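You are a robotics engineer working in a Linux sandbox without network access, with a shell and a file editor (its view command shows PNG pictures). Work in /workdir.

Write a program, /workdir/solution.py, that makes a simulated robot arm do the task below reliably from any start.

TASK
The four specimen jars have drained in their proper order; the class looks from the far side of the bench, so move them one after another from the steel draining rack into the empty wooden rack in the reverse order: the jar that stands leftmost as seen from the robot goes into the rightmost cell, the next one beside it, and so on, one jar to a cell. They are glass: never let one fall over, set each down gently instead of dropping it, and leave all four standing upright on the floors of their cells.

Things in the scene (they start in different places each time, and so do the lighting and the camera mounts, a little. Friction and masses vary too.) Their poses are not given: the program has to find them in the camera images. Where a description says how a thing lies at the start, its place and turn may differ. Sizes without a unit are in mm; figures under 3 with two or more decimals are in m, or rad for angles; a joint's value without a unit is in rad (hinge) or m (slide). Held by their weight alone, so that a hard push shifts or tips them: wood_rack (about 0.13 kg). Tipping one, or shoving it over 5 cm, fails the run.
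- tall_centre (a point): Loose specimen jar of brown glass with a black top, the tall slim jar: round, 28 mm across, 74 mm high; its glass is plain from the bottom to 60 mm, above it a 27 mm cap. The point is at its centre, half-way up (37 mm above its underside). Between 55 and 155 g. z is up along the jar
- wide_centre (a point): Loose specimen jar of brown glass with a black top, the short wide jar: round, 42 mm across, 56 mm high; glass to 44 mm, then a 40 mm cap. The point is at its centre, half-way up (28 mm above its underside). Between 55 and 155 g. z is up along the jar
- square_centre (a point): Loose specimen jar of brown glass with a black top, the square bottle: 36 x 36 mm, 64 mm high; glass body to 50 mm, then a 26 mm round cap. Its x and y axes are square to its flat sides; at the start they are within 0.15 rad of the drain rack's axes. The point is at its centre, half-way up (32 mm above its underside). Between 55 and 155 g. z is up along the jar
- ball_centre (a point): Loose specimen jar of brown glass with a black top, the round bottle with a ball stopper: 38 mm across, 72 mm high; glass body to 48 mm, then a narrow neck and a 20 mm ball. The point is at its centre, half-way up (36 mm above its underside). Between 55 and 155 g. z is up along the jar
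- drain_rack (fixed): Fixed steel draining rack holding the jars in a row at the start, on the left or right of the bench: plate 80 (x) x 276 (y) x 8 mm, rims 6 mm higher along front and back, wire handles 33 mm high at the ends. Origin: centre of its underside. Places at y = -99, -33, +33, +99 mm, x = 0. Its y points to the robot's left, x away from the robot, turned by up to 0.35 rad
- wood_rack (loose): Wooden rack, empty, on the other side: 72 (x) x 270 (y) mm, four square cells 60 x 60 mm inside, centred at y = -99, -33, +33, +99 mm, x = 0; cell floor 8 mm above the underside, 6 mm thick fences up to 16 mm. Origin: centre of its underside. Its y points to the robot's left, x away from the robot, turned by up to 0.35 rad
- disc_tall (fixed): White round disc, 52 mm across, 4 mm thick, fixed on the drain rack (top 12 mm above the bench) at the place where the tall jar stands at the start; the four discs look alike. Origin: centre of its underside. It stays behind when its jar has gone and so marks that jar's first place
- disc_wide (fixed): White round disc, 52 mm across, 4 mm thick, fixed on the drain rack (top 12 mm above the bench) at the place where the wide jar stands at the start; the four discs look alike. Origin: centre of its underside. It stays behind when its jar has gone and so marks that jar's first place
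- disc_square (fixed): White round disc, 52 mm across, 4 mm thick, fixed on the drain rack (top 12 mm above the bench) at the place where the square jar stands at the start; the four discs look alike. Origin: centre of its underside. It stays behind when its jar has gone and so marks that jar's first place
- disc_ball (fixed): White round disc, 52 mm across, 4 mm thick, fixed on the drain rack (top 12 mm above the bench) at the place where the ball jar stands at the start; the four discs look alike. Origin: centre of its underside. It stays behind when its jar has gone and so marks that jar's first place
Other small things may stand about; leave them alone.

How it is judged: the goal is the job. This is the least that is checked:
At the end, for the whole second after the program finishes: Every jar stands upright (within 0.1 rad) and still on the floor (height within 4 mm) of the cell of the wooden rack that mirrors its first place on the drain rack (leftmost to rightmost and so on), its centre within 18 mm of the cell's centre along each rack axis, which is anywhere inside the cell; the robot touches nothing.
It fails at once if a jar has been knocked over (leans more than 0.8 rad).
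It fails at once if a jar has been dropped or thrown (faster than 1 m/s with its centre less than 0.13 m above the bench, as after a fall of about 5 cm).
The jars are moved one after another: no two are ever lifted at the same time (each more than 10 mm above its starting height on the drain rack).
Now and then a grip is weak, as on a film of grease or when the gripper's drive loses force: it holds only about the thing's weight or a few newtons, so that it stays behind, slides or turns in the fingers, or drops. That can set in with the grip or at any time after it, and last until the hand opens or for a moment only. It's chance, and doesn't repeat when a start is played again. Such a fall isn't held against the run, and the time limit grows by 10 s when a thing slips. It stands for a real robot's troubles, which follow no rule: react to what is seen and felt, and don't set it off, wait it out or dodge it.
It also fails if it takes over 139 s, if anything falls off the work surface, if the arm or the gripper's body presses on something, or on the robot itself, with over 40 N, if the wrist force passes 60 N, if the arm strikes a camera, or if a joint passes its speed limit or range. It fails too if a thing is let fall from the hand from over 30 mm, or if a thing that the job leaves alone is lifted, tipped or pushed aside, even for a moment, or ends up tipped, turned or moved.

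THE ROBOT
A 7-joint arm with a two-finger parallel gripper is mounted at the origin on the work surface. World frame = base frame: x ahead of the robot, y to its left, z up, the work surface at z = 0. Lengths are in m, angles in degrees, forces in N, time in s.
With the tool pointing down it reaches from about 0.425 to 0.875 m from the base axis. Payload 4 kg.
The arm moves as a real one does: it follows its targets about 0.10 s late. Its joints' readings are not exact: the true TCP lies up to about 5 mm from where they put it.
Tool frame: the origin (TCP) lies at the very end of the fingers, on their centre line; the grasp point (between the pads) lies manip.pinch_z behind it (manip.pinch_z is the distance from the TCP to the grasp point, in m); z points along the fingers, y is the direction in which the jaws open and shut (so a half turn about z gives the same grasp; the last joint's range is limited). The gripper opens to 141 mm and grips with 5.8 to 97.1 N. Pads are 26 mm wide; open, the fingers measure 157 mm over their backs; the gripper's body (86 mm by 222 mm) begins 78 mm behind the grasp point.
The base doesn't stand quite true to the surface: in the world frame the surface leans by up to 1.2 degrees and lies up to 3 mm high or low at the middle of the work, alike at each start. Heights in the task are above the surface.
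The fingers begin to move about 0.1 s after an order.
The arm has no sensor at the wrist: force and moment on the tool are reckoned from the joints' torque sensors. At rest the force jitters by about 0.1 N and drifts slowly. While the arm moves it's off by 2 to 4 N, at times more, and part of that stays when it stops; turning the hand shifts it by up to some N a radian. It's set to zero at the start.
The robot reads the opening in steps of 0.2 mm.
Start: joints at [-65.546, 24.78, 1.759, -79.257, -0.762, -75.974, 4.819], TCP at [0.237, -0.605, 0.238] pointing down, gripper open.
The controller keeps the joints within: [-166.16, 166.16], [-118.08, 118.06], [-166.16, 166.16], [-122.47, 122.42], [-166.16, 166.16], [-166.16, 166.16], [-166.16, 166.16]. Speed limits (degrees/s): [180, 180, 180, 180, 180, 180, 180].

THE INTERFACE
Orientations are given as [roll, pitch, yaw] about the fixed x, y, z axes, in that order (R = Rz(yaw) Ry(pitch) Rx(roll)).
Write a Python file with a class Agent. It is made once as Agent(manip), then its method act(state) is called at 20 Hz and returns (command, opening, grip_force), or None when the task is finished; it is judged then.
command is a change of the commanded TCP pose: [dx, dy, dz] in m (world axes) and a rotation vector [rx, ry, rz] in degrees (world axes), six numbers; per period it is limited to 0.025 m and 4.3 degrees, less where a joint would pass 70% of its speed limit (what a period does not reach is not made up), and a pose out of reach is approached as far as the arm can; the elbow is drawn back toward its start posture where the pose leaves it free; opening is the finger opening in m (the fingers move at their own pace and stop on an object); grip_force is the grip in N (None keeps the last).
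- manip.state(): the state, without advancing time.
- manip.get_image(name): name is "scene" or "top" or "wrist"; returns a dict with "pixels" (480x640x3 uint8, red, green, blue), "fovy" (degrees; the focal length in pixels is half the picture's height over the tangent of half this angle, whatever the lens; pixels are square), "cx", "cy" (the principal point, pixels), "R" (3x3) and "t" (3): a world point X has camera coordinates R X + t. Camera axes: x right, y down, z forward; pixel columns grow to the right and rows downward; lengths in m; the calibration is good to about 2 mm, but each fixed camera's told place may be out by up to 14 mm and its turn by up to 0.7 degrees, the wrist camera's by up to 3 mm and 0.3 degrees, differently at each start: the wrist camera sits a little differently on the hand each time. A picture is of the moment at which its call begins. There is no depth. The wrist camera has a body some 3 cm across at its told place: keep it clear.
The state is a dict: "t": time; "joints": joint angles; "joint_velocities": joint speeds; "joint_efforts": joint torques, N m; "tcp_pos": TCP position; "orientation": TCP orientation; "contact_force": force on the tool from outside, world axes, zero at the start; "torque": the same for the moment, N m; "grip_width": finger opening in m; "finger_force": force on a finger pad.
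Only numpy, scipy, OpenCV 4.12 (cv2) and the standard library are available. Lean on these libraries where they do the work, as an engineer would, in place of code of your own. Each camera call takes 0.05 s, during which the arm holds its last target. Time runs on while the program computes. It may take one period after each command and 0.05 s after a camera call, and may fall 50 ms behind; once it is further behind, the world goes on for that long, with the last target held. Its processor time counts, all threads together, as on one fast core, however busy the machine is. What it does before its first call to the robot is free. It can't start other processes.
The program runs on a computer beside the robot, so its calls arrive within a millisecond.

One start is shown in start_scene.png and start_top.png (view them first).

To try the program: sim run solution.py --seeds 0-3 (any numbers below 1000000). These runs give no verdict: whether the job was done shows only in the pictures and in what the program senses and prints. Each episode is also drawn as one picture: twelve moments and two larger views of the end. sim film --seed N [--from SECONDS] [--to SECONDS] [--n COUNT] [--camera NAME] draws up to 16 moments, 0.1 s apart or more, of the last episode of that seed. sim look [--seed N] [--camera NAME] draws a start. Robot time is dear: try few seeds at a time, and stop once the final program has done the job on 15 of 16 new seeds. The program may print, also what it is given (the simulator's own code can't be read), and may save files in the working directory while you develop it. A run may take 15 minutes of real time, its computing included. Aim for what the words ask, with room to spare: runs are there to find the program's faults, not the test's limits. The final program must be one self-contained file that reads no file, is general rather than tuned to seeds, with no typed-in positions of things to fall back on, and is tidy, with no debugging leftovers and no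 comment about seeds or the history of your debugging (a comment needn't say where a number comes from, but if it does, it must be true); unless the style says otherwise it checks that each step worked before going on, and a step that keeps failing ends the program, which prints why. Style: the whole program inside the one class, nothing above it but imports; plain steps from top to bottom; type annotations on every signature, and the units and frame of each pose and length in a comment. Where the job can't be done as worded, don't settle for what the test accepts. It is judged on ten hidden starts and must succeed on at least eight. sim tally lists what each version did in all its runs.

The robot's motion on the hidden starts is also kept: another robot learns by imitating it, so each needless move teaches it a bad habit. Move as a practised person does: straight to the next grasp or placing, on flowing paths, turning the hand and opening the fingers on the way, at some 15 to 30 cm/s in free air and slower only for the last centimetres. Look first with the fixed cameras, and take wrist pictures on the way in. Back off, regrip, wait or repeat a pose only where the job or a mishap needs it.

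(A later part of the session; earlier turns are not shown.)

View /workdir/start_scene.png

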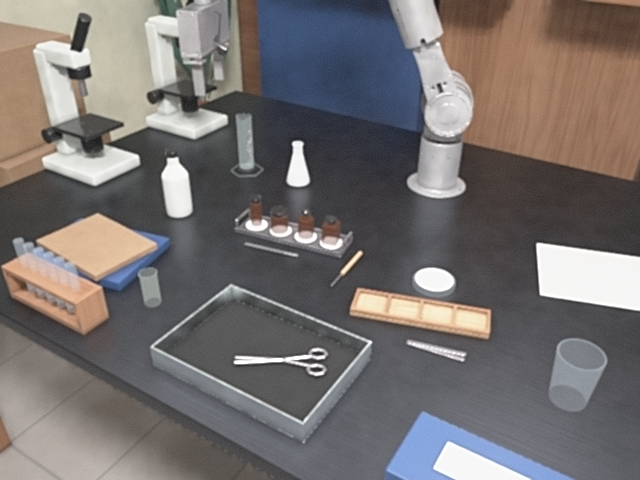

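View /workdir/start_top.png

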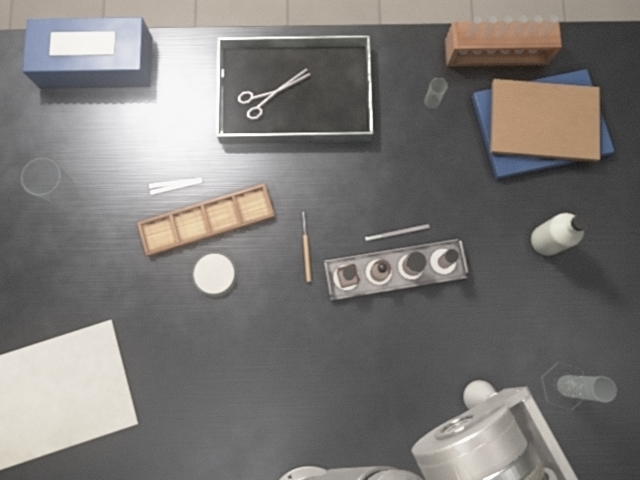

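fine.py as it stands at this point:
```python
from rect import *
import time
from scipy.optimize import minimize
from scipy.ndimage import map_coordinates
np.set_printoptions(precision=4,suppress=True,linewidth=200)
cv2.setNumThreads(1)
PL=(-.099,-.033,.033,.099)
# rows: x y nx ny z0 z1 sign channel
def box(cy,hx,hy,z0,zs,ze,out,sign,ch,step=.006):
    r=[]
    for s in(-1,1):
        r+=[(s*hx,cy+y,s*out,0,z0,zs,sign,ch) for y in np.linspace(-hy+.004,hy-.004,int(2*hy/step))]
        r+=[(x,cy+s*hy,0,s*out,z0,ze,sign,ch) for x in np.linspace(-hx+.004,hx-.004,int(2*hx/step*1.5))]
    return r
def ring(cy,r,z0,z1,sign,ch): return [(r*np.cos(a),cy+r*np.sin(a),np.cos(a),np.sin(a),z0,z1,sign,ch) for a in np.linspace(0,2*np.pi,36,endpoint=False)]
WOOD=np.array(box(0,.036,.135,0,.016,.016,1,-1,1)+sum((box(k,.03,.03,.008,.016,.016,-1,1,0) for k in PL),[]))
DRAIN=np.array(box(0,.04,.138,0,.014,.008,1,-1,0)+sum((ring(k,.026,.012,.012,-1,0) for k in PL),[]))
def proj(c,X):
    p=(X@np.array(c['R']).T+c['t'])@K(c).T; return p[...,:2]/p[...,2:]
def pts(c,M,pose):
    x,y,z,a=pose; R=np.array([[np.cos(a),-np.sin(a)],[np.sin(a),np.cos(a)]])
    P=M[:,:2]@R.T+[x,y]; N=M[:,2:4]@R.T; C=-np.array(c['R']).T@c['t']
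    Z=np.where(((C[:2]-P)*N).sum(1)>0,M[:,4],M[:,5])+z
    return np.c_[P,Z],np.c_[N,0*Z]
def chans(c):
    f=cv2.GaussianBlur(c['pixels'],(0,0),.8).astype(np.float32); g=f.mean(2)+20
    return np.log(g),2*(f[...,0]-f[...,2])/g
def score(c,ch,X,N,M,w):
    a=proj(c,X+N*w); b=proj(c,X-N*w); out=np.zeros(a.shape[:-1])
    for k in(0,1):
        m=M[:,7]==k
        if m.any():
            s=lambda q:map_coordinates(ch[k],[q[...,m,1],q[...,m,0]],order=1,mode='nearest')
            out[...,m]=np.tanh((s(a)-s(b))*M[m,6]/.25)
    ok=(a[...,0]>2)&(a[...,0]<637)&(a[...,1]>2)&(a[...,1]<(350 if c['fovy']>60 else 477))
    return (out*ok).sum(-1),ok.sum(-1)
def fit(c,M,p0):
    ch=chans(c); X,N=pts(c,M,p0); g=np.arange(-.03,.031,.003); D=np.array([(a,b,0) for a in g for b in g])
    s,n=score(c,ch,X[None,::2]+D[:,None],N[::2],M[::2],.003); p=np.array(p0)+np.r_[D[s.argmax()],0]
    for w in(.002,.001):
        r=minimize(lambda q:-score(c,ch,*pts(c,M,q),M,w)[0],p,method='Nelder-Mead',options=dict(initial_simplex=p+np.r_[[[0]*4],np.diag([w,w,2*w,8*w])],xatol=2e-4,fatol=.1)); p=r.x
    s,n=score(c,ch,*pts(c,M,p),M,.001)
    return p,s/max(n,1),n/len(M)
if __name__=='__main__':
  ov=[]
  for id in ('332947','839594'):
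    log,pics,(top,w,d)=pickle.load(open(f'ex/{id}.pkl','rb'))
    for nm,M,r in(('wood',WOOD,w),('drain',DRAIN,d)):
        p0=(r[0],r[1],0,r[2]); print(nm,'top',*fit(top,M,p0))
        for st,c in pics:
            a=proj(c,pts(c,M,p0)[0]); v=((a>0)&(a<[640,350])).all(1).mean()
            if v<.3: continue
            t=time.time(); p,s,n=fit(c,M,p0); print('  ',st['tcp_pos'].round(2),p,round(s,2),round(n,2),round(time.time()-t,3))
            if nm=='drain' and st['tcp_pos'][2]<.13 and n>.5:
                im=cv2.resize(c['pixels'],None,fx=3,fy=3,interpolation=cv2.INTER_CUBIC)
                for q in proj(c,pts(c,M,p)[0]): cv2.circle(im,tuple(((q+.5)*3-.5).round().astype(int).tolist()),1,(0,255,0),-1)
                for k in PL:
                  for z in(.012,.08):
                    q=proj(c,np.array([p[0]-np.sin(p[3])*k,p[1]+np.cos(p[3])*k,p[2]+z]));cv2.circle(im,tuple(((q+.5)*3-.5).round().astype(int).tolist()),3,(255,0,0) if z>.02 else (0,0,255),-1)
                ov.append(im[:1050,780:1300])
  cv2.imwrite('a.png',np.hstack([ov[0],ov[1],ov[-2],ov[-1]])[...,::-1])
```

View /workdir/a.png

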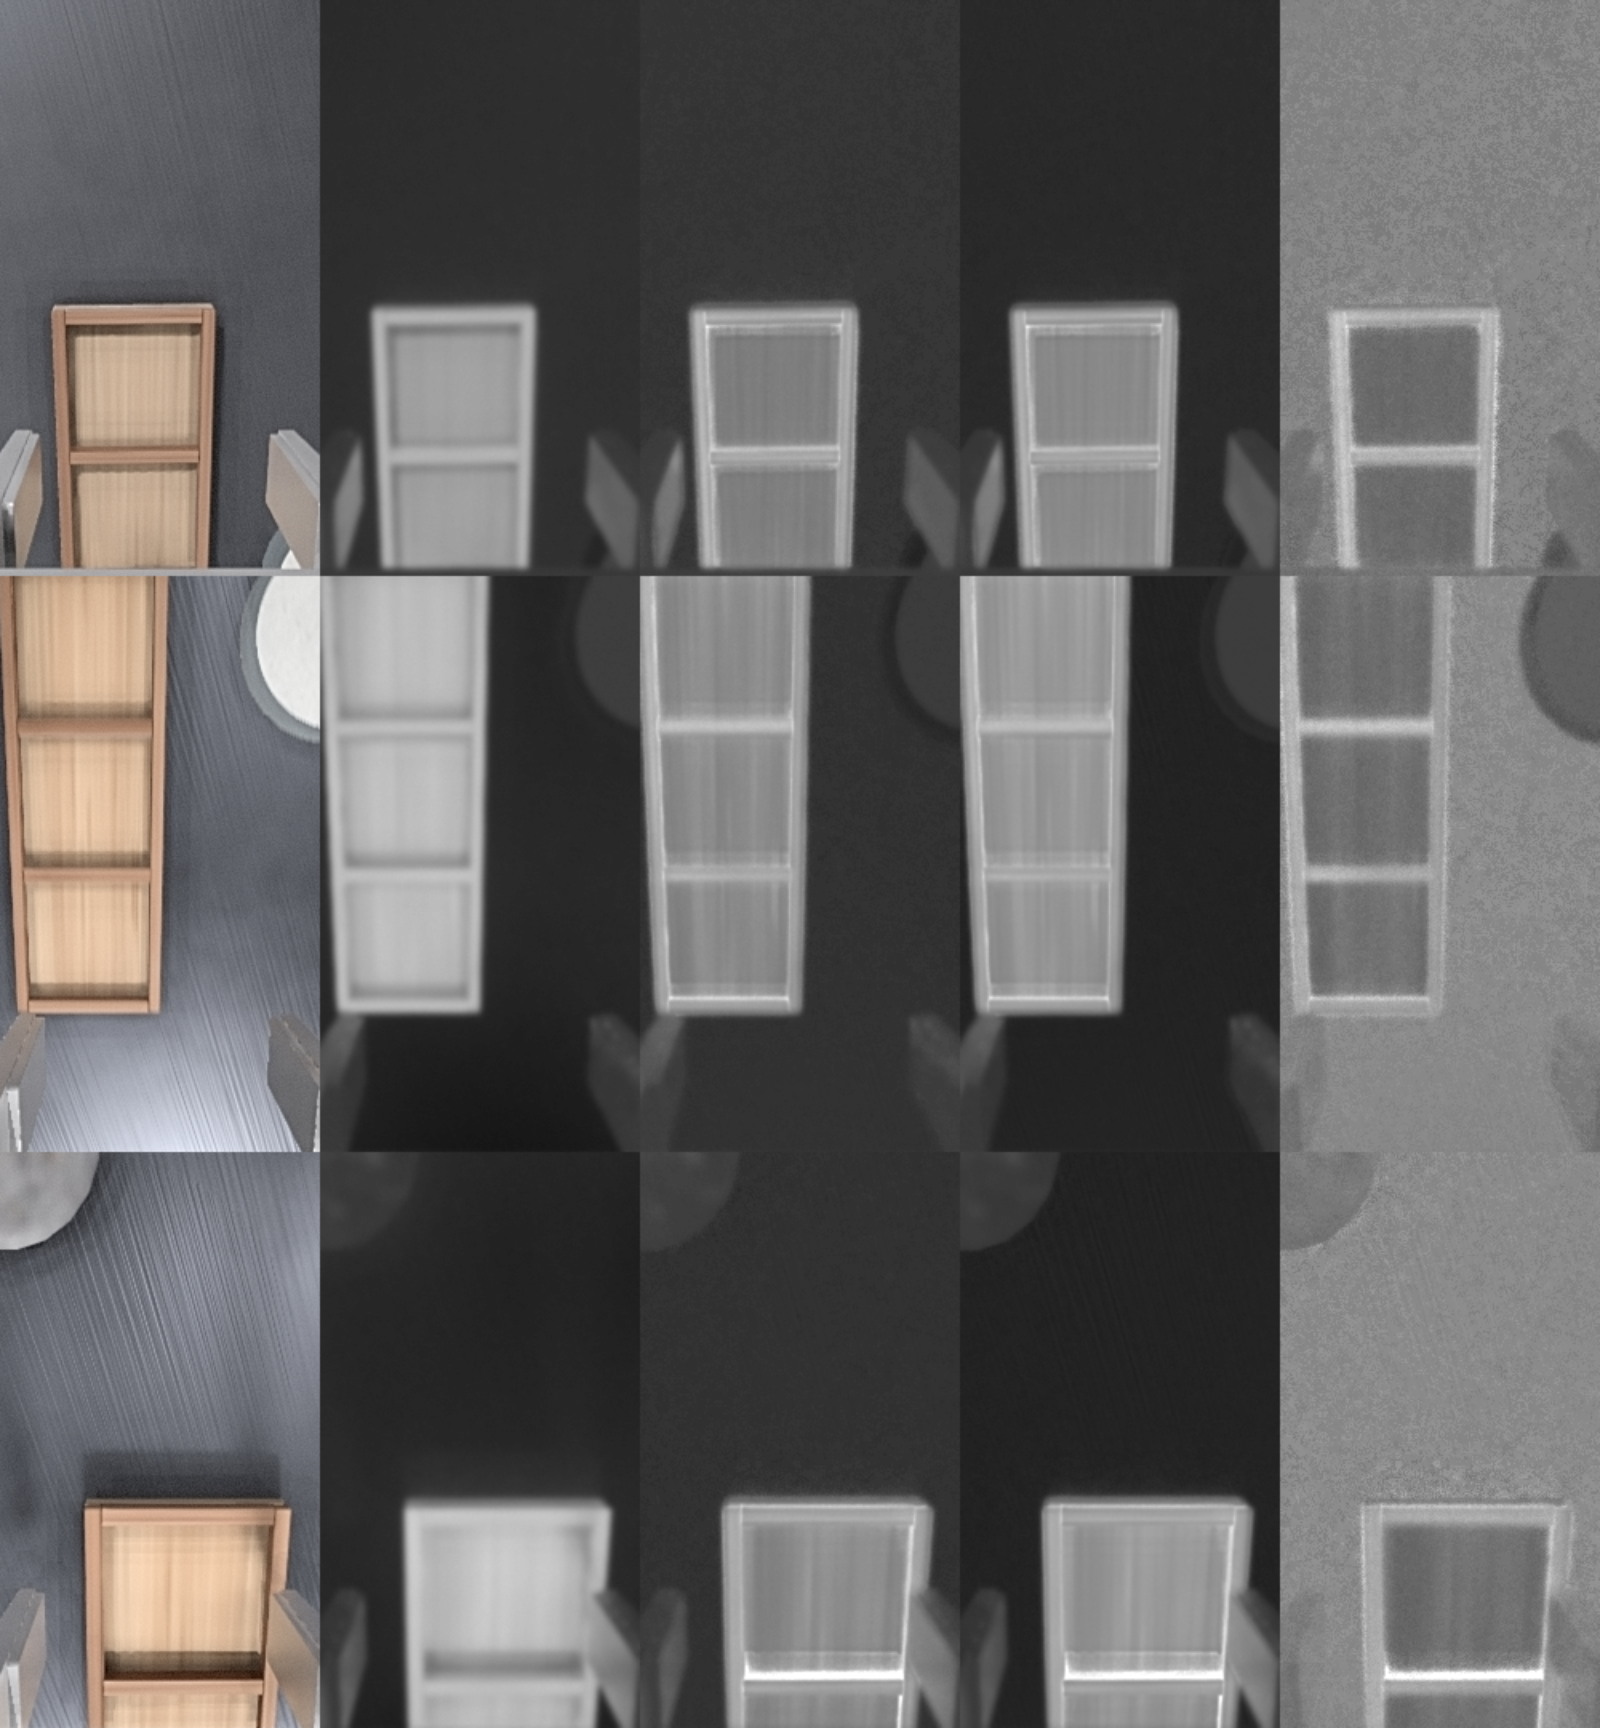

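```bash
cd /workdir; cat > solution.py <<'E'
from collections.abc import Generator, Iterator
from typing import Any

import cv2
import numpy as np
from scipy.ndimage import map_coordinates
from scipy.optimize import minimize
from scipy.spatial.transform import Rotation


class Agent:
    PERIOD = 0.05
    PLACES = (0.099, 0.033, -0.033, -0.099)
    DISC_TOP = 0.012
    CELL_FLOOR = 0.008
    GRASP = 0.032
    CLEAR = 0.101
    OPEN = 0.070
    GRIP = 15.0
    SPEED = 0.27

    def __init__(self, manip: Any) -> None:
        cv2.setNumThreads(1)
        self.manip = manip
        self.models = {
            "wood": np.vstack([self.box(0, 0.036, 0.135, 0, 0.016, 1, 1)]
                              + [self.box(y, 0.03, 0.03, 0.008, 0.016, -1, 2) for y in self.PLACES]),
            "drain": np.vstack([self.box(0, 0.04, 0.138, 0, 0.012, 1, 0)]
                               + [self.ring(y, 0.026, 0.012) for y in self.PLACES])}
        self.racks = {}
        self.seen = set()
        self.strokes = []
        self.clock = 0.0
        self.opening = self.OPEN
        self.script = self.job()

    def act(self, state):
        self.state = state
        try:
            return next(self.script, None)
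        except RuntimeError as reason:
            print("Stopped:", reason)
            return None

    def job(self):
        self.goal = self.hand()
        self.sent = self.goal.copy()
        self.trail = [self.goal.copy()] * 6
        self.trim = np.zeros(3)
        self.turn = Rotation.from_euler("xyz", self.state["orientation"], degrees=True)
        self.survey()
        for i in range(4):
            yield from self.pick(i)
            yield from self.place(3 - i)
        self.stroke(self.goal + [0, 0, 0.08, 0])
        yield from self.finish()

    def spot(self, rack, i):
        x, y, z, yaw = self.racks[rack]
        z += self.GRASP + (self.DISC_TOP if rack == "drain" else self.CELL_FLOOR)
        return np.array([x - np.sin(yaw) * self.PLACES[i], y + np.cos(yaw) * self.PLACES[i], z, yaw - np.pi / 2])

    def pick(self, i):
        self.opening = self.OPEN
        if i == 0:
            end = self.stroke(np.r_[self.spot("drain", i)[:2], self.goal[2], self.spot("drain", i)[3]])
            if self.racks["wood"][1] < self.racks["drain"][1]:
                while self.hand()[1] < self.racks["wood"][1] + 0.03:
                    yield from self.step()
                yield from self.look("wood")
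            yield from self.until(end - 0.7)
        else:
            end = yield from self.cross(self.spot("drain", i), self.CLEAR + self.manip.pinch_z)
            yield from self.until(end - 0.5)
        yield from self.look("drain")
        self.stroke(np.r_[self.spot("drain", i)[:2], self.goal[2], self.spot("drain", i)[3]], least=0.45)
        yield from self.until(end - (0.6 if i == 0 else 0.3))
        end = self.stroke(self.spot("drain", i), speed=0.2)
        if i == 0:
            yield from self.until(end - 0.65)
            yield from self.look("drain")
            self.stroke(self.spot("drain", i), least=0.45)
        yield from self.finish()
        self.opening = 0.0
        for _ in range(30):
            yield from self.step()
            if self.state["finger_force"] > 0.7 * self.GRIP:
                break
        yield from self.step()
        print("grip", self.state["t"], self.state["grip_width"], self.hand() - self.goal)

    def place(self, i):
        end = yield from self.cross(self.spot("wood", i), self.CLEAR + self.GRASP)
        yield from self.until(end - 0.4)
        yield from self.look("wood")
        self.stroke(np.r_[self.spot("wood", i)[:2], self.goal[2], self.spot("wood", i)[3]], least=0.45)
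        yield from self.until(end - 0.3)
        end = self.stroke(self.spot("wood", i) + [0, 0, 0.009, 0], speed=0.16)
        yield from self.until(end - 0.2)
        end = self.stroke(self.spot("wood", i) - [0, 0, 0.012, 0], speed=0.02, ramp=0.2)
        forces = []
        while self.clock < end:
            yield from self.step(trim=False)
            forces.append(self.state["contact_force"][2])
            if len(forces) > 4 and forces[-1] - np.median(forces[-8:-1]) > 4:
                break
        print("set", self.state["t"], self.state["grip_width"], self.hand() - self.spot("wood", i), np.round(forces, 1))
        self.strokes.clear()
        self.goal = np.r_[self.trail[-1][:2], self.hand()[2], self.trail[-1][3]]
        self.opening = self.OPEN
        for _ in range(6):
            yield from self.step(trim=False)

    def cross(self, target, height):
        end = self.stroke(np.r_[self.goal[:2], height, self.goal[3]], speed=0.2)
        yield from self.until(end - 0.4)
        return self.stroke(np.r_[target[:2], height, target[3]])

    # motion
    def hand(self):
        turn = Rotation.from_euler("xyz", self.state["orientation"], degrees=True)
        return np.r_[self.state["tcp_pos"] - turn.apply([0, 0, self.manip.pinch_z]), np.radians(self.state["orientation"][2])]

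    def stroke(self, target, speed=SPEED, ramp=0.45, least=0.0):
        way = target - self.goal
        cruise = max(np.linalg.norm(way[:3]) / speed, abs(way[3]) / 1.0, least / 2, 0.05)
        ramp = min(ramp, cruise) if least else min(ramp, max(cruise, 0.3))
        cruise = max(cruise, ramp)
        self.strokes.append((self.clock, cruise, ramp, way))
        self.goal = np.array(target)
        return self.clock + cruise + ramp

    def step(self, span=PERIOD, trim=True):
        self.clock += span
        self.strokes = [s for s in self.strokes if self.clock < s[0] + s[1] + s[2]]
        pose = self.goal.copy()
        for start, cruise, ramp, way in self.strokes:
            t = np.maximum(self.clock - start - np.array([0, cruise]), 0)
            u = np.minimum(t / ramp, 1)
            covered = ramp * (u**3 - u**4 / 2) + np.maximum(t - ramp, 0)
            pose -= way * (1 - (covered[0] - covered[1]) / cruise)
        if trim:
            quiet = np.ptp(self.trail, axis=0)[:3] < 0.004
            self.trim += 0.12 * quiet * np.clip(self.trail[-3] - self.hand(), -0.005, 0.005)[:3]
        self.trail = self.trail[1:] + [pose]
        pose = pose + np.r_[self.trim, 0]
        turn = Rotation.from_euler("xyz", [np.pi, 0, pose[3]])
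        if self.clock <= span:
            self.turn = turn
        command = np.r_[(pose - self.sent)[:3], (turn * self.turn.inv()).as_rotvec(degrees=True)]
        self.sent, self.turn = pose, turn
        yield command, self.opening, self.GRIP

    def until(self, time):
        while self.clock < time:
            yield from self.step()

    def finish(self):
        while self.strokes:
            yield from self.step()

    # vision
    def survey(self):
        view = self.view("top")
        for name, model in self.models.items():
            pose, score = self.search(view, model[::2], np.array([0.55, 0, 0, 0]), (0.24, 0.44), np.arange(-0.4, 0.41, 0.05), 0.003)
            pose = self.refine(view, model, pose, 0.002, 0.001)
            self.racks[name] = pose
            print(name, pose, score)
            points, normals = self.edges(view, model, pose)
            hull = cv2.convexHull(self.project(view, points + 0.01 * normals).astype(np.int32))
            cv2.fillConvexPoly(view["cues"], hull, (np.nan,) * 3)

    def look(self, name):
        yield from self.step(1.5 * self.PERIOD)
        view = self.view("wrist")
        model, guess = self.models[name], self.racks[name]
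        reach = 0.012 if name in self.seen else 0.03
        pose, score = self.search(view, model, guess, (reach, reach), guess[3] + np.array([-0.02, 0, 0.02]), 0.0015)
        pose = self.refine(view, model, pose, 0.001, 0.004)
        c = self.contrast(view, model, pose, 0.001)
        print("look", name, round(self.state["t"], 2), pose, np.nanmean(c).round(2), np.isfinite(c).mean().round(2))
        self.racks[name] = pose
        self.seen.add(name)
        yield from self.step(1.5 * self.PERIOD)

    @staticmethod
    def box(y0, hx, hy, foot, top, out, cue):
        rows = []
        for s in (-1, 1):
            rows += [(s * hx, y0 + y, s, 0) for y in np.linspace(0.005 - hy, hy - 0.005, int(hy / 0.005))]
            rows += [(x, y0 + s * hy, 0, s) for x in np.linspace(0.005 - hx, hx - 0.005, int(hx / 0.003))]
        return np.c_[rows, np.tile([foot, top, out, cue], (len(rows), 1))]

    @staticmethod
    def ring(y0, r, z):
        a = np.linspace(0, 2 * np.pi, 32, endpoint=False)
        return np.c_[r * np.cos(a), y0 + r * np.sin(a), np.cos(a), np.sin(a), np.tile([z, z, 1, 0], (32, 1))]

    def view(self, camera):
        c = self.manip.get_image(camera)
        f = 240 / np.tan(np.radians(c["fovy"]) / 2)
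        R, t = np.array(c["R"]), np.array(c["t"])
        P = np.array([[f, 0, c["cx"]], [0, f, c["cy"]], [0, 0, 1]]) @ np.c_[R, t]
        r, g, b = cv2.split(cv2.GaussianBlur(c["pixels"].astype(np.float32), (0, 0), 0.7))
        cues = cv2.merge([np.log((r + g + b) / 3 + 20) / 0.2, (r - b) / 20, (2 * g - r - b) / 6])
        if camera == "wrist":
            cues[345:] = np.nan
        return dict(P=P, eye=-R.T @ t, cues=cues)

    @staticmethod
    def project(view, points):
        p = points @ view["P"][:, :3].T + view["P"][:, 3]
        return p[..., :2] / p[..., 2:]

    def edges(self, v, M, pose):
        c, s = np.cos(pose[3]), np.sin(pose[3])
        R = np.array([[c, s], [-s, c]])
        P = M[:, :2] @ R + pose[:2]
        N = M[:, 2:4] @ R
        Z = np.where(((v["eye"][:2] - P) * N).sum(1) * M[:, 6] > 0, M[:, 4], M[:, 5]) + pose[2]
        return np.c_[P, Z], np.c_[N, 0 * Z]

    def search(self, v, M, guess, reach, yaws, res):
        n = np.round(np.array(reach) / res).astype(int); pad = int(.165 / res); z = guess[2] + .012
        o = guess[:2] - (n + pad) * res
        A = np.array([[0, res, o[0]], [res, 0, o[1]], [0, 0, z], [0, 0, 1]]); size = 2 * (n + pad) + 1
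        im = cv2.warpPerspective(v['cues'], v['P'] @ A, (int(size[1]), int(size[0])), flags=cv2.INTER_LINEAR | cv2.WARP_INVERSE_MAP, borderValue=(np.nan,) * 3)
        gx = np.nan_to_num(cv2.Sobel(im, -1, 0, 1, scale=.25)); gy = np.nan_to_num(cv2.Sobel(im, -1, 1, 0, scale=.25))
        mag = np.sqrt(gx * gx + gy * gy + .5); gx /= mag; gy /= mag
        resp = {k: [np.maximum(-gx[..., k] * np.float32(np.cos(a)) - gy[..., k] * np.float32(np.sin(a)), 0)**2 for a in np.arange(12) * np.pi / 6] for k in set(M[:, 7].astype(int))}
        best = (-1, None)
        for yaw in yaws:
            X, N = self.edges(v, M, np.r_[guess[:3], yaw]); e = v['eye']
            X = e[:2] + (X[:, :2] - e[:2]) * ((z - e[2]) / (X[:, 2:] - e[2]))
            ij = np.round((X - guess[:2]) / res).astype(int) + pad; d = np.round(np.arctan2(N[:, 1], N[:, 0]) * 6 / np.pi).astype(int) % 12
            S = np.zeros(2 * n + 1, np.float32)
            for (i, j), k, b in zip(ij, M[:, 7].astype(int), d): S += resp[k][b][i:i + 2 * n[0] + 1, j:j + 2 * n[1] + 1]
            _, m, _, (j, i) = cv2.minMaxLoc(S)
            if m > best[0]: best = (m, np.r_[guess[:2] + ([i, j] - n) * res, guess[2], yaw])
        return best[1], best[0] / len(M)

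    def contrast(self, v, M, pose, w):
        X, N = self.edges(v, M, pose)
        p = self.project(v, np.stack([X - w * N, X + w * N]))
        a = map_coordinates(v['cues'], [p[..., 1], p[..., 0], np.broadcast_to(M[:, 7], p.shape[:2])], order=1, cval=np.nan)
        return np.tanh(np.maximum(a[0] - a[1], 0) * .7)

    def refine(self, v, M, p, w, sz):
        r = minimize(lambda q: -np.nansum(self.contrast(v, M, q, w)) + ((q[2] - p[2]) / sz)**2, p, method='Nelder-Mead', options=dict(initial_simplex=p + np.r_[[[0] * 4], np.diag([.001, .001, .003, .01])], xatol=3e-4, fatol=.1))
        return r.x
E
cat > wrap.txt <<'E'

import pickle as _p
np.set_printoptions(precision=4,suppress=True,linewidth=220)
class _M:
    def __init__(s,m): s.m=m; s.pinch_z=m.pinch_z; s.pics=[]; s.a=None
    def state(s): return s.m.state()
    def get_image(s,n):
        c=s.m.get_image(n); s.pics.append((n,s.a.state,c,{k:v.copy() for k,v in s.a.racks.items()})); return c
_A=Agent
class Agent(_A):
    def __init__(s,m):
        super().__init__(_M(m)); s.manip.a=s; s.log=[]
    def act(s,st):
        try: r=super().act(st)
        except Exception:
            import traceback; print(traceback.format_exc()); r=None
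        s.log.append((st,r,s.trail[-1] if hasattr(s,'trail') else None))
        if r is None:
            id='%06d'%(int(abs(s.manip.pics[0][2]['t'][0])*1e9)%1000000)
            s.manip.get_image('top'); s.manip.get_image('wrist'); s.manip.get_image('scene')
            _p.dump((s.log,s.manip.pics),open(f'/workdir/ex/{id}.pkl','wb')); print('id',id)
        return r
E
cat > dev.sh <<'E'
cat solution.py wrap.txt > dev.py; sim run dev.py --seeds $1
E
mkdir -p old; mv ex/* old/; sh dev.sh 0-1
```

```text
seed 0: ran (36.25 s)
  peaks (forces smoothed over 0.04 s; joint_speed as a share of its limit): {'wrist_N': 10.96, 'joint_speed': 0.39}
  printed:
    wood [ 0.457  -0.2358  0.0001  0.154 ] 0.41587938046922873
    drain [ 0.4326  0.2603  0.     -0.3469] 0.515986442565918
    look wood 1.95 [ 0.4516 -0.2352  0.0093  0.178 ] 0.44 1.0
    look drain 3.5 [ 0.4239  0.2611  0.0008 -0.328 ] 0.54 0.86
    look drain 4.45 [ 0.4246  0.2623  0.0016 -0.3291] 0.57 0.76
    grip 5.5 0.03774 [-0.0001  0.0013  0.0002  0.0016]
    look wood 8.7 [ 0.4496 -0.2349  0.0115  0.1733] 0.41 0.6
    set 9.95 0.03774 [-0.0008  0.0005  0.003   0.0016] [-1.8 -1.7 -1.8 -1.6 -1.2 -0.5 -0.3  7.3]
    look drain 12.8 [ 0.4227  0.2621  0.0005 -0.3257] 0.57 0.62
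    grip 14.05 0.041625 [-0.0008 -0.0003 -0.0012  0.0018]
    look wood 16.75 [ 0.451  -0.2347  0.0124  0.1688] 0.46 0.85
    set 18.25 0.041625 [-0.0011  0.0009 -0.0027  0.0015] [-5.3 -4.9 -3.4 -2.8 -2.2 -2.7 -3.  -2.  -1.3 -1.2 -1.2 -1.8 -2.5  4.4]
    look drain 20.7 [ 0.4228  0.263  -0.0006 -0.3303] 0.52 0.42
    grip 22.0 0.03737 [-0.0012 -0.0005 -0.0008  0.0021]
    look wood 24.25 [ 0.4517 -0.2343  0.0104  0.1703] 0.51 0.81
    set 26.35 0.0005549999999999999 [-0.0016  0.0005 -0.013   0.0017] [-2.4 -2.4 -1.6 -1.2 -1.3 -0.8 -0.8 -0.1  0.1 -0.2 -0.1  0.7  1.   0.6  0.4 -0.1  0.9  1.3  1.4  1.3  0.2 -0.2 -0.4 -1.6 -1.3]
    look drain 28.45 [ 0.4214  0.2655 -0.0024 -0.3153] 0.58 0.19
    grip 29.85 0.027565 [-0.0003 -0.0003 -0.0003  0.0016]
    look wood 31.7 [ 0.4523 -0.2335  0.0098  0.1708] 0.6 0.6
    set 33.85 0.02775 [-0.001   0.0005 -0.0126  0.0017] [-1.8 -0.9 -0.8  0.4 -0.1 -0.   0.1 -0.4  0.5  0.3  0.4 -0.5 -0.  -0.6 -0.8 -1.  -0.5 -0.8  0.  -0.2 -0.2 -0.4 -0.  -0.6 -0.2  0.3]
    id 060388
seed 1: ran (31.9 s, 0.05 s of it while the program computed)
  peaks (forces smoothed over 0.04 s; joint_speed as a share of its limit): {'wrist_N': 12.81, 'joint_speed': 0.32}
  printed:
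    wood [ 0.5152  0.2452 -0.0001 -0.0612] 0.6207635542925667
    drain [ 0.4967 -0.1873 -0.0001  0.3154] 0.46071404677170974
    look drain 2.0 [ 0.5109 -0.2054  0.0063  0.3269] 0.52 1.0
    look drain 2.95 [ 0.5119 -0.2051  0.0078  0.3234] 0.64 0.75
    grip 4.0 0.03589 [-0.0007  0.0006 -0.0004  0.0017]
    look wood 5.55 [ 0.5307  0.2305  0.0013 -0.0589] 0.35 0.38
    set 7.0 0.03589 [-0.0008  0.0018  0.0014  0.0016] [-2.5 -2.3 -2.3 -1.3 -0.9 -1.3 -1.4 -1.5 -1.8 -1.1 10.9]
    look drain 8.75 [ 0.512  -0.2051  0.0068  0.3227] 0.61 0.67
    grip 10.0 0.03774 [-0.0012  0.0006 -0.0006  0.0021]
    look wood 11.95 [ 0.5306  0.2303  0.0028 -0.0563] 0.41 0.5
    set 13.25 0.03774 [-0.0006  0.0006  0.0038  0.0012] [-3.  -2.1 -1.6 -0.9 -1.2 -0.9 -0.8  5. ]
    look drain 15.5 [ 0.5111 -0.2054  0.0076  0.3223] 0.6 0.8
    grip 16.8 0.027565 [-0.0003  0.0003 -0.001   0.0016]
    look wood 19.25 [ 0.5307  0.2301  0.0028 -0.0521] 0.49 0.79
    set 20.95 0.027565 [-0.001   0.0014 -0.0055  0.0017] [-0.7 -2.2 -2.5 -2.2 -2.  -2.2 -1.7 -0.9 -0.5 -0.2  0.6  0.4  0.3 -0.7 -1.2  4.6]
    look drain 23.75 [ 0.5107 -0.2059  0.0091  0.3205] 0.6 0.67
    grip 24.9 0.041625 [-0.0003  0.0004 -0.0019  0.002 ]
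    look wood 27.75 [ 0.5311  0.2306  0.003  -0.0532] 0.5 0.83
    set 29.55 0.041625 [-0.0009  0.0013 -0.0075  0.0016] [-3.7 -3.  -1.9 -2.2 -2.2 -2.8 -1.6 -2.  -2.3 -2.1 -1.9 -2.  -1.6 -1.5 -1.9 -1.4 -0.6  4.6]
    id 354159
seed 0 drawn, picture: /workdir/pics/film_22_0.png
seed 1 drawn, picture: /workdir/pics/film_22_1.png
2 run
```

View /workdir/pics/film_22_0.png

View /workdir/pics/film_22_1.png

```bash
cd /workdir; cat > lg.py <<'E'
import pickle,numpy as np,sys
np.set_printoptions(precision=4,suppress=True,linewidth=200)
log,pics=pickle.load(open(f'ex/{sys.argv[1]}.pkl','rb'))
for st,r,p in log:
    if float(sys.argv[2])<=st['t']<=float(sys.argv[3]): print('%.2f'%st['t'],st['tcp_pos'],p[:3]-[0,0,.0115],st['contact_force'].round(1),'%.4f %.1f'%(st['grip_width'],st['finger_force']),r and r[1])
E
python3 lg.py 060388 21.4 25; python3 lg.py 060388 17.3 19
```

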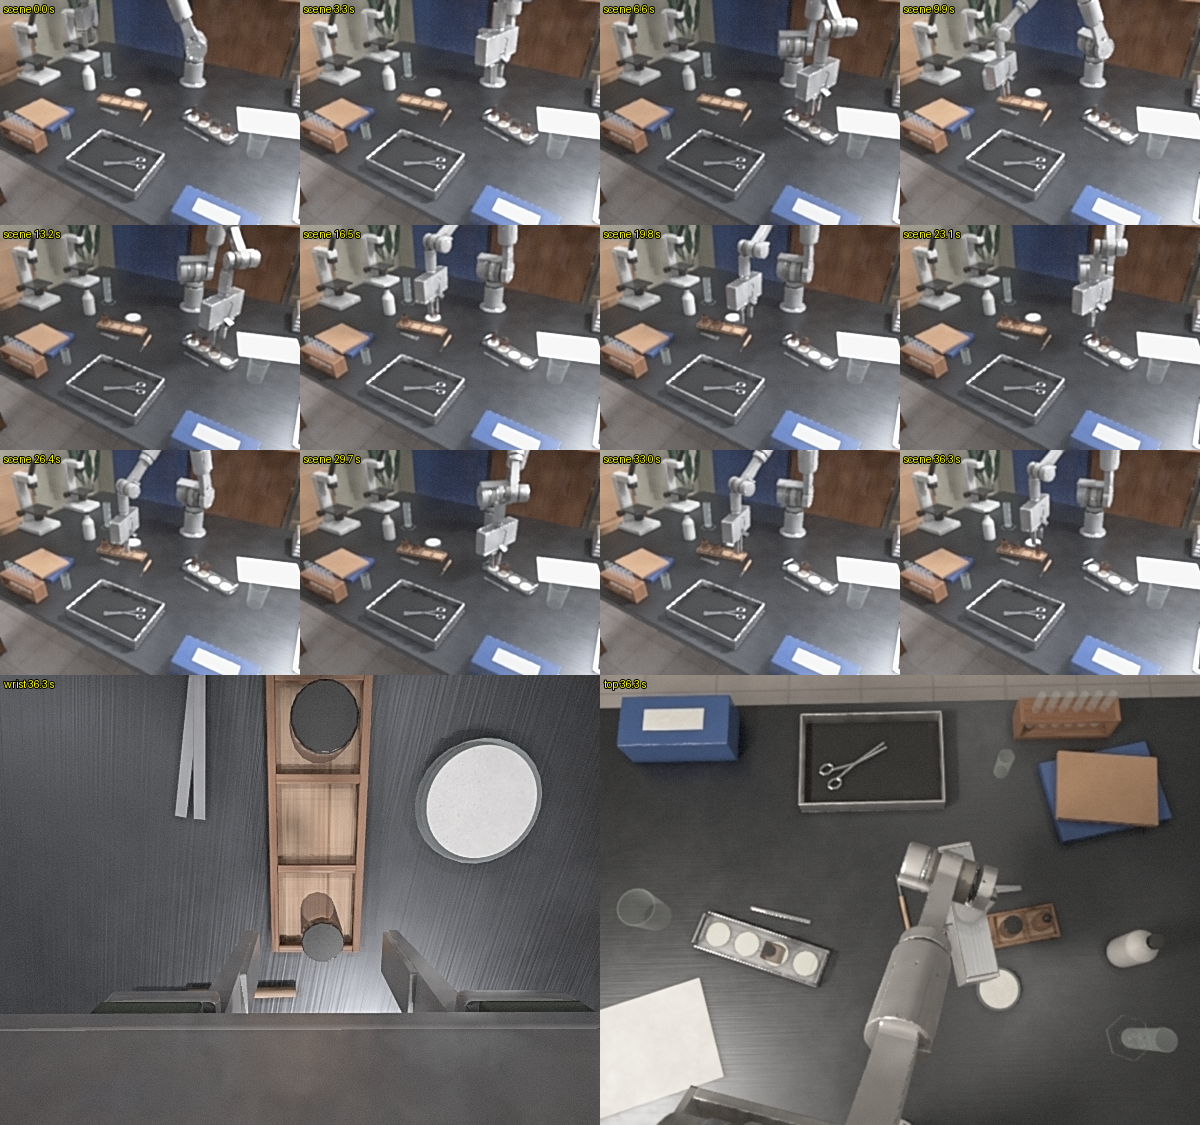

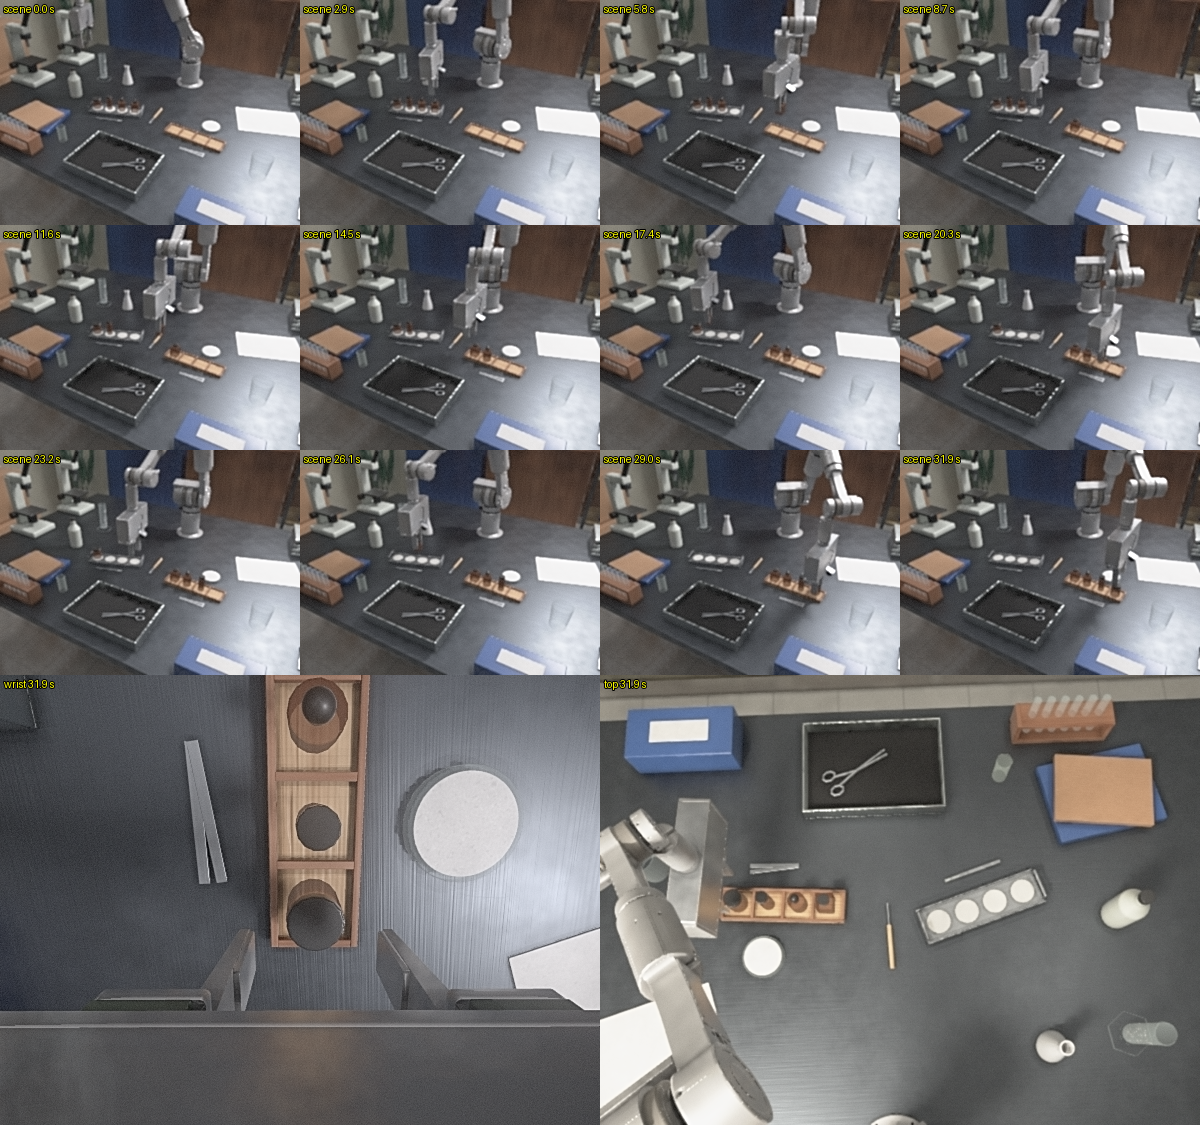

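```text
21.40 [0.4142 0.2321 0.0468] [0.4121 0.2318 0.033 ] [ 2.7 -0.4 -1.7] 0.0699 0.0 0.07
21.45 [0.414  0.2304 0.0406] [0.4121 0.2318 0.032 ] [ 0.9  0.8 -3.1] 0.0699 0.0 0.07
21.50 [0.4135 0.2288 0.0363] [0.4121 0.2318 0.0319] [ 2.7 -1.3 -2.9] 0.0699 0.0 0.07
21.55 [0.4124 0.229  0.0337] [0.4121 0.2318 0.0319] [ 1.4 -0.4 -2.8] 0.0699 0.0 0.0
21.60 [0.4123 0.2297 0.0326] [0.4121 0.2318 0.0319] [ 2.6 -1.3 -2.4] 0.0699 0.0 0.0
21.65 [0.4123 0.2303 0.0322] [0.4121 0.2318 0.0319] [ 2.3 -0.8 -2.4] 0.0699 0.0 0.0
21.70 [0.412  0.2308 0.032 ] [0.4121 0.2318 0.0319] [ 2.  -1.2 -2.5] 0.0670 0.0 0.0
21.75 [0.4118 0.2311 0.0318] [0.4121 0.2318 0.0319] [ 2.4 -0.1 -2.4] 0.0612 0.0 0.0
21.80 [0.4115 0.2313 0.0316] [0.4121 0.2318 0.0319] [ 2.7 -0.5 -2. ] 0.0546 0.0 0.0
21.85 [0.4112 0.2314 0.0314] [0.4121 0.2318 0.0319] [ 2.7 -0.5 -1.6] 0.0477 0.0 0.0
21.90 [0.4111 0.2313 0.0313] [0.4121 0.2318 0.0319] [ 2.7 -0.8 -1.5] 0.0407 0.0 0.0
21.95 [0.4109 0.2313 0.0312] [0.4121 0.2318 0.0319] [ 2.5 -0.9  0.1] 0.0374 14.3 0.0
22.00 [0.4109 0.2313 0.0312] [0.4121 0.2318 0.0321] [ 2.3 -0.5  2.5] 0.0374 14.3 0.0
22.05 [0.4109 0.2313 0.0312] [0.4121 0.2318 0.0328] [ 2.1 -0.6  2.1] 0.0374 14.3 0.0
22.10 [0.411  0.2313 0.0312] [0.4121 0.2318 0.0347] [ 1.7 -1.1  0.7] 0.0374 14.3 0.0
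22.15 [0.411  0.2315 0.0314] [0.4121 0.2318 0.0381] [ 2.2 -0.6 -2.8] 0.0359 6.2 0.0
22.20 [0.4109 0.2314 0.032 ] [0.4121 0.2318 0.0432] [ 2.3 -0.6 -2.7] 0.0359 5.3 0.0
22.25 [0.4107 0.2313 0.0335] [0.4121 0.2318 0.0498] [ 1.3 -0.6 -4.2] 0.0359 5.2 0.0
22.30 [0.4107 0.2311 0.0373] [0.4121 0.2318 0.058 ] [ 2.4 -0.9 -3.2] 0.0359 5.2 0.0
22.35 [0.4108 0.2312 0.043 ] [0.4121 0.2318 0.0673] [ 1.6 -0.6 -2.8] 0.0359 5.2 0.0
22.40 [0.4113 0.2315 0.0503] [0.4121 0.2318 0.0772] [ 1.2 -0.1 -2.5] 0.0359 5.2 0.0
22.45 [0.4116 0.2318 0.0588] [0.4121 0.2318 0.087 ] [ 2.  -0.8 -1.8] 0.0359 5.1 0.0
22.50 [0.4119 0.2321 0.0682] [0.4121 0.2317 0.0962] [ 1.4 -1.  -2.2] 0.0255 8.4 0.0
22.55 [0.4122 0.2324 0.0779] [0.4122 0.2306 0.1042] [ 1.7 -2.  -2.5] 0.0207 0.0 0.0
22.60 [0.4123 0.2326 0.0875] [0.4124 0.2281 0.1108] [ 0.9 -0.9 -1.2] 0.0081 0.0 0.0
22.65 [0.4124 0.2324 0.0963] [0.4127 0.2235 0.1157] [ 1.7 -1.6 -1.4] 0.0028 0.0 0.0
22.70 [0.4124 0.2317 0.1039] [0.4132 0.2168 0.1189] [ 2.8 -0.9 -1.9] 0.0009 0.0 0.0
22.75 [0.4124 0.2303 0.11  ] [0.4139 0.2079 0.1207] [ 2.5  0.  -1.2] 0.0006 0.0 0.0
22.80 [0.4128 0.2272 0.1147] [0.4148 0.197  0.1214] [ 1.6  4.2 -0.3] 0.0006 0.0 0.0
22.85 [0.4142 0.2194 0.1184] [0.4157 0.1845 0.1215] [ 0.9  0.1 -0. ] 0.0006 0.0 0.0
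22.90 [0.4165 0.2104 0.1209] [0.4167 0.1712 0.1215] [1.6 0.9 0.1] 0.0006 0.0 0.0
22.95 [0.4184 0.1993 0.122 ] [0.4178 0.1578 0.1215] [ 2.9  0.5 -0.5] 0.0006 0.0 0.0
23.00 [0.419  0.1863 0.1223] [0.4188 0.1443 0.1215] [ 0.8 -1.7  0.6] 0.0006 0.0 0.0
23.05 [0.4195 0.1726 0.1223] [0.4198 0.1309 0.1215] [ 0.4 -1.2 -0.4] 0.0006 0.0 0.0
23.10 [0.42   0.1586 0.1223] [0.4209 0.1174 0.1215] [ 1.2 -0.1 -0.8] 0.0006 0.0 0.0
23.15 [0.4204 0.1445 0.1223] [0.4219 0.1039 0.1215] [ 1.3  0.3 -2.8] 0.0006 0.0 0.0
23.20 [0.4214 0.1305 0.1221] [0.423  0.0905 0.1215] [-1.   0.9 -0.4] 0.0006 0.0 0.0
23.25 [0.4228 0.1165 0.1221] [0.424  0.077  0.1215] [ 0.9 -0.8 -1.1] 0.0006 0.0 0.0
23.30 [0.4242 0.1023 0.122 ] [0.425  0.0636 0.1215] [ 2.1  0.4 -0.4] 0.0006 0.0 0.0
23.35 [0.4254 0.0879 0.1219] [0.4261 0.0501 0.1215] [ 1.1  0.2 -1.3] 0.0006 0.0 0.0
23.40 [0.4265 0.074  0.1219] [0.4271 0.0366 0.1215] [ 1.5 -0.6 -1.3] 0.0006 0.0 0.0
23.45 [0.4275 0.0608 0.1218] [0.4281 0.0232 0.1215] [ 0.3  0.9 -1. ] 0.0006 0.0 0.0
23.50 [0.4286 0.0474 0.122 ] [0.4292 0.0097 0.1215] [ 0.6 -0.2 -1.7] 0.0006 0.0 0.0
23.55 [0.4296 0.0339 0.1222] [ 0.4302 -0.0037  0.1215] [ 1.8 -0.4 -1. ] 0.0006 0.0 0.0
23.60 [0.4303 0.0203 0.1223] [ 0.4312 -0.0172  0.1215] [ 1.6 -0.9 -1.8] 0.0006 0.0 0.0
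23.65 [0.4304 0.0067 0.1219] [ 0.4323 -0.0307  0.1215] [-0.5 -0.9 -0.1] 0.0006 0.0 0.0
23.70 [ 0.4304 -0.0068  0.1218] [ 0.4333 -0.0441  0.1215] [-0.5  0.1 -0.5] 0.0006 0.0 0.0
23.75 [ 0.4314 -0.0202  0.1217] [ 0.4343 -0.0576  0.1215] [-0.1  0.9 -2. ] 0.0006 0.0 0.0
23.80 [ 0.4328 -0.0336  0.1217] [ 0.4354 -0.071   0.1215] [ 0.3  0.1 -1.8] 0.0006 0.0 0.0
23.85 [ 0.4342 -0.047   0.1217] [ 0.4364 -0.0845  0.1215] [ 1.3  0.2 -1.6] 0.0006 0.0 0.0
23.90 [ 0.4354 -0.0604  0.1217] [ 0.4375 -0.098   0.1215] [ 0.4  1.  -2.1] 0.0006 0.0 0.0
23.95 [ 0.4364 -0.0739  0.1217] [ 0.4385 -0.1114  0.1215] [ 0.1  0.4 -2.2] 0.0006 0.0 0.0
24.00 [ 0.4374 -0.0873  0.1216] [ 0.4395 -0.1249  0.1215] [ 0.  -0.7 -1.5] 0.0006 0.0 0.0
24.05 [ 0.4385 -0.1007  0.1216] [ 0.4406 -0.1383  0.1215] [ 0.7  0.3 -3.2] 0.0006 0.0 0.0
24.10 [ 0.4395 -0.1142  0.1216] [ 0.4416 -0.1517  0.1215] [ 0.8  1.1 -0.4] 0.0006 0.0 0.0
24.15 [ 0.4406 -0.1276  0.1216] [ 0.4426 -0.1644  0.1215] [ 0.6  1.  -0.5] 0.0006 0.0 0.0
24.20 [ 0.4416 -0.141   0.1216] [ 0.4438 -0.1807  0.1215] [ 0.4 -0.3 -1.2] 0.0006 0.0 0.0
24.25 [ 0.4427 -0.1542  0.1216] [ 0.4447 -0.1925  0.1215] [ 0.8  1.8 -0.4] 0.0006 0.0 0.0
24.35 [ 0.4447 -0.1796  0.122 ] [ 0.4451 -0.1975  0.1214] [ 1.2 -1.7 -0.4] 0.0006 0.0 0.0
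24.40 [ 0.4441 -0.1866  0.1219] [ 0.4454 -0.2005  0.1208] [-1.5 -1.7 -0.1] 0.0006 0.0 0.0
24.45 [ 0.4452 -0.1924  0.1214] [ 0.4456 -0.2018  0.1193] [-1.5  0.  -2.1] 0.0006 0.0 0.0
24.50 [ 0.4464 -0.1992  0.1212] [ 0.4457 -0.202   0.1166] [ 1.9 -3.5 -3. ] 0.0006 0.0 0.0
24.55 [ 0.4458 -0.2022  0.1204] [ 0.4459 -0.2019  0.1126] [-1.3  0.8  0.2] 0.0006 0.0 0.0
24.60 [ 0.4456 -0.2023  0.1183] [ 0.446  -0.2019  0.1073] [-0.6  1.9 -0.6] 0.0006 0.0 0.0
24.65 [ 0.4462 -0.2022  0.1158] [ 0.4461 -0.2018  0.1008] [-1.5  1.   1. ] 0.0006 0.0 0.0
24.70 [ 0.448  -0.2024  0.1115] [ 0.4461 -0.2018  0.0934] [-1.6  1.  -0.1] 0.0006 0.0 0.0
24.75 [ 0.4494 -0.2027  0.1056] [ 0.4461 -0.2018  0.0855] [-1.2  0.5 -0.3] 0.0006 0.0 0.0
24.80 [ 0.4489 -0.2022  0.0985] [ 0.4461 -0.2018  0.0775] [-0.4  1.6  0.1] 0.0006 0.0 0.0
24.85 [ 0.4482 -0.2019  0.0907] [ 0.4461 -0.2018  0.07  ] [-0.3 -0.7 -0.8] 0.0006 0.0 0.0
24.90 [ 0.4478 -0.2018  0.0828] [ 0.4461 -0.2018  0.0633] [-0.9 -0.2 -0.6] 0.0006 0.0 0.0
24.95 [ 0.4473 -0.2017  0.0751] [ 0.4461 -0.2018  0.0578] [-0.3 -0.  -1.4] 0.0006 0.0 0.0
25.00 [ 0.447  -0.2016  0.0679] [ 0.4461 -0.2018  0.0535] [ 0.8 -0.6 -1.6] 0.0006 0.0 0.0
17.30 [ 0.4596 -0.2677  0.0981] [ 0.4566 -0.2672  0.0774] [ 0.3  0.2 -1.7] 0.0416 15.0 0.0
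17.35 [ 0.4589 -0.2672  0.0902] [ 0.4566 -0.2672  0.0701] [ 0.2 -0.6 -1.9] 0.0416 15.0 0.0
17.40 [ 0.4583 -0.267   0.0822] [ 0.4566 -0.2672  0.0637] [-0.6 -0.9 -2.7] 0.0416 15.0 0.0
17.45 [ 0.4579 -0.2669  0.0745] [ 0.4566 -0.2672  0.0584] [-1.7 -2.  -3.2] 0.0416 15.0 0.0
17.50 [ 0.4575 -0.2668  0.0675] [ 0.4566 -0.2672  0.0545] [-0.6 -1.9 -3.9] 0.0416 15.0 0.0
17.55 [ 0.457  -0.2667  0.0614] [ 0.4566 -0.2672  0.0519] [-0.6 -0.3 -4.3] 0.0416 15.0 0.0
17.60 [ 0.4565 -0.2666  0.0564] [ 0.4566 -0.2672  0.0501] [-1.3  0.2 -5.3] 0.0416 15.0 0.0
17.65 [ 0.4561 -0.2666  0.0527] [ 0.4566 -0.2672  0.0489] [-1.1 -0.8 -4.9] 0.0416 15.0 0.0
17.70 [ 0.456  -0.2666  0.0501] [ 0.4566 -0.2672  0.0479] [-1.2  0.7 -3.4] 0.0416 15.0 0.0
17.75 [ 0.4559 -0.2666  0.0484] [ 0.4566 -0.2672  0.0469] [-1.6  1.2 -2.8] 0.0416 15.0 0.0
17.80 [ 0.4559 -0.2666  0.0471] [ 0.4566 -0.2672  0.0459] [-1.3  1.5 -2.2] 0.0416 15.0 0.0
17.85 [ 0.4559 -0.2665  0.046 ] [ 0.4566 -0.2672  0.0449] [-1.1  1.7 -2.7] 0.0416 15.0 0.0
17.90 [ 0.4559 -0.2664  0.045 ] [ 0.4566 -0.2672  0.0439] [-0.6  1.3 -3. ] 0.0416 15.0 0.0
17.95 [ 0.4558 -0.2663  0.0439] [ 0.4566 -0.2672  0.0429] [-0.1  0.9 -2. ] 0.0416 15.0 0.0
18.00 [ 0.4558 -0.2662  0.0429] [ 0.4566 -0.2672  0.0419] [ 0.   0.7 -1.3] 0.0416 15.0 0.0
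18.05 [ 0.4558 -0.2661  0.0418] [ 0.4566 -0.2672  0.0409] [ 0.9  0.7 -1.2] 0.0416 15.0 0.0
18.10 [ 0.4557 -0.2662  0.0408] [ 0.4566 -0.2672  0.0399] [ 0.5  0.4 -1.2] 0.0416 15.0 0.0
18.15 [ 0.4556 -0.2663  0.0398] [ 0.4566 -0.2672  0.0389] [ 0.9  0.6 -1.8] 0.0416 15.0 0.0
18.20 [ 0.4555 -0.2663  0.0387] [ 0.4566 -0.2672  0.0379] [-0.   0.1 -2.5] 0.0416 15.0 0.0
18.25 [ 0.4555 -0.2663  0.0382] [ 0.4566 -0.2672  0.0382] [-0.1  0.2  4.4] 0.0416 15.0 0.07
18.30 [ 0.4555 -0.2662  0.0381] [ 0.4566 -0.2672  0.0382] [ 1.4  0.9 11. ] 0.0416 15.0 0.07
18.35 [ 0.4555 -0.2662  0.0381] [ 0.4566 -0.2672  0.0382] [-0.1  1.  11.7] 0.0416 15.0 0.07
18.40 [ 0.4562 -0.2665  0.0369] [ 0.4566 -0.2672  0.0382] [ 0.6  0.  -2. ] 0.0448 0.0 0.07
18.45 [ 0.4558 -0.2666  0.0366] [ 0.4566 -0.2672  0.0382] [-0.3 -0.6  0.1] 0.0505 0.0 0.07
18.50 [ 0.4556 -0.2666  0.0363] [ 0.4566 -0.2672  0.0382] [ 0.6 -0.9 -0.4] 0.0570 0.0 0.07
18.55 [ 0.4554 -0.2665  0.0362] [ 0.4566 -0.2672  0.0384] [ 0.5 -0.4  0.3] 0.0640 0.0 0.07
18.60 [ 0.4553 -0.2665  0.0361] [ 0.4566 -0.2672  0.0399] [ 0.2 -0.6  0. ] 0.0679 0.0 0.07
18.65 [ 0.4554 -0.2666  0.0361] [ 0.4566 -0.2672  0.0434] [ 0.7 -0.4 -0.2] 0.0692 0.0 0.07
18.70 [ 0.4551 -0.2666  0.0361] [ 0.4566 -0.2672  0.0493] [ 1.1 -1.1 -0.7] 0.0697 0.0 0.07
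18.75 [ 0.4533 -0.2657  0.037 ] [ 0.4566 -0.2672  0.0573] [-0.6 -0.4 -3.3] 0.0699 0.0 0.07
18.80 [ 0.4516 -0.2648  0.0407] [ 0.4565 -0.267   0.0668] [-0.6  0.4 -3.1] 0.0699 0.0 0.07
18.85 [ 0.4511 -0.2646  0.0473] [ 0.4564 -0.266   0.0767] [-0.2 -0.9 -3.4] 0.0699 0.0 0.07
18.90 [ 0.4526 -0.2653  0.056 ] [ 0.4562 -0.2635  0.0857] [ 1.2 -0.7 -2.6] 0.0699 0.0 0.07
18.95 [ 0.4549 -0.266   0.0654] [ 0.4558 -0.2589  0.0928] [ 1.9 -2.2 -3.5] 0.0699 0.0 0.07
19.00 [ 0.4562 -0.2649  0.075 ] [ 0.4552 -0.2522  0.0976] [-0.4 -2.  -0.9] 0.0699 0.0 0.07
```

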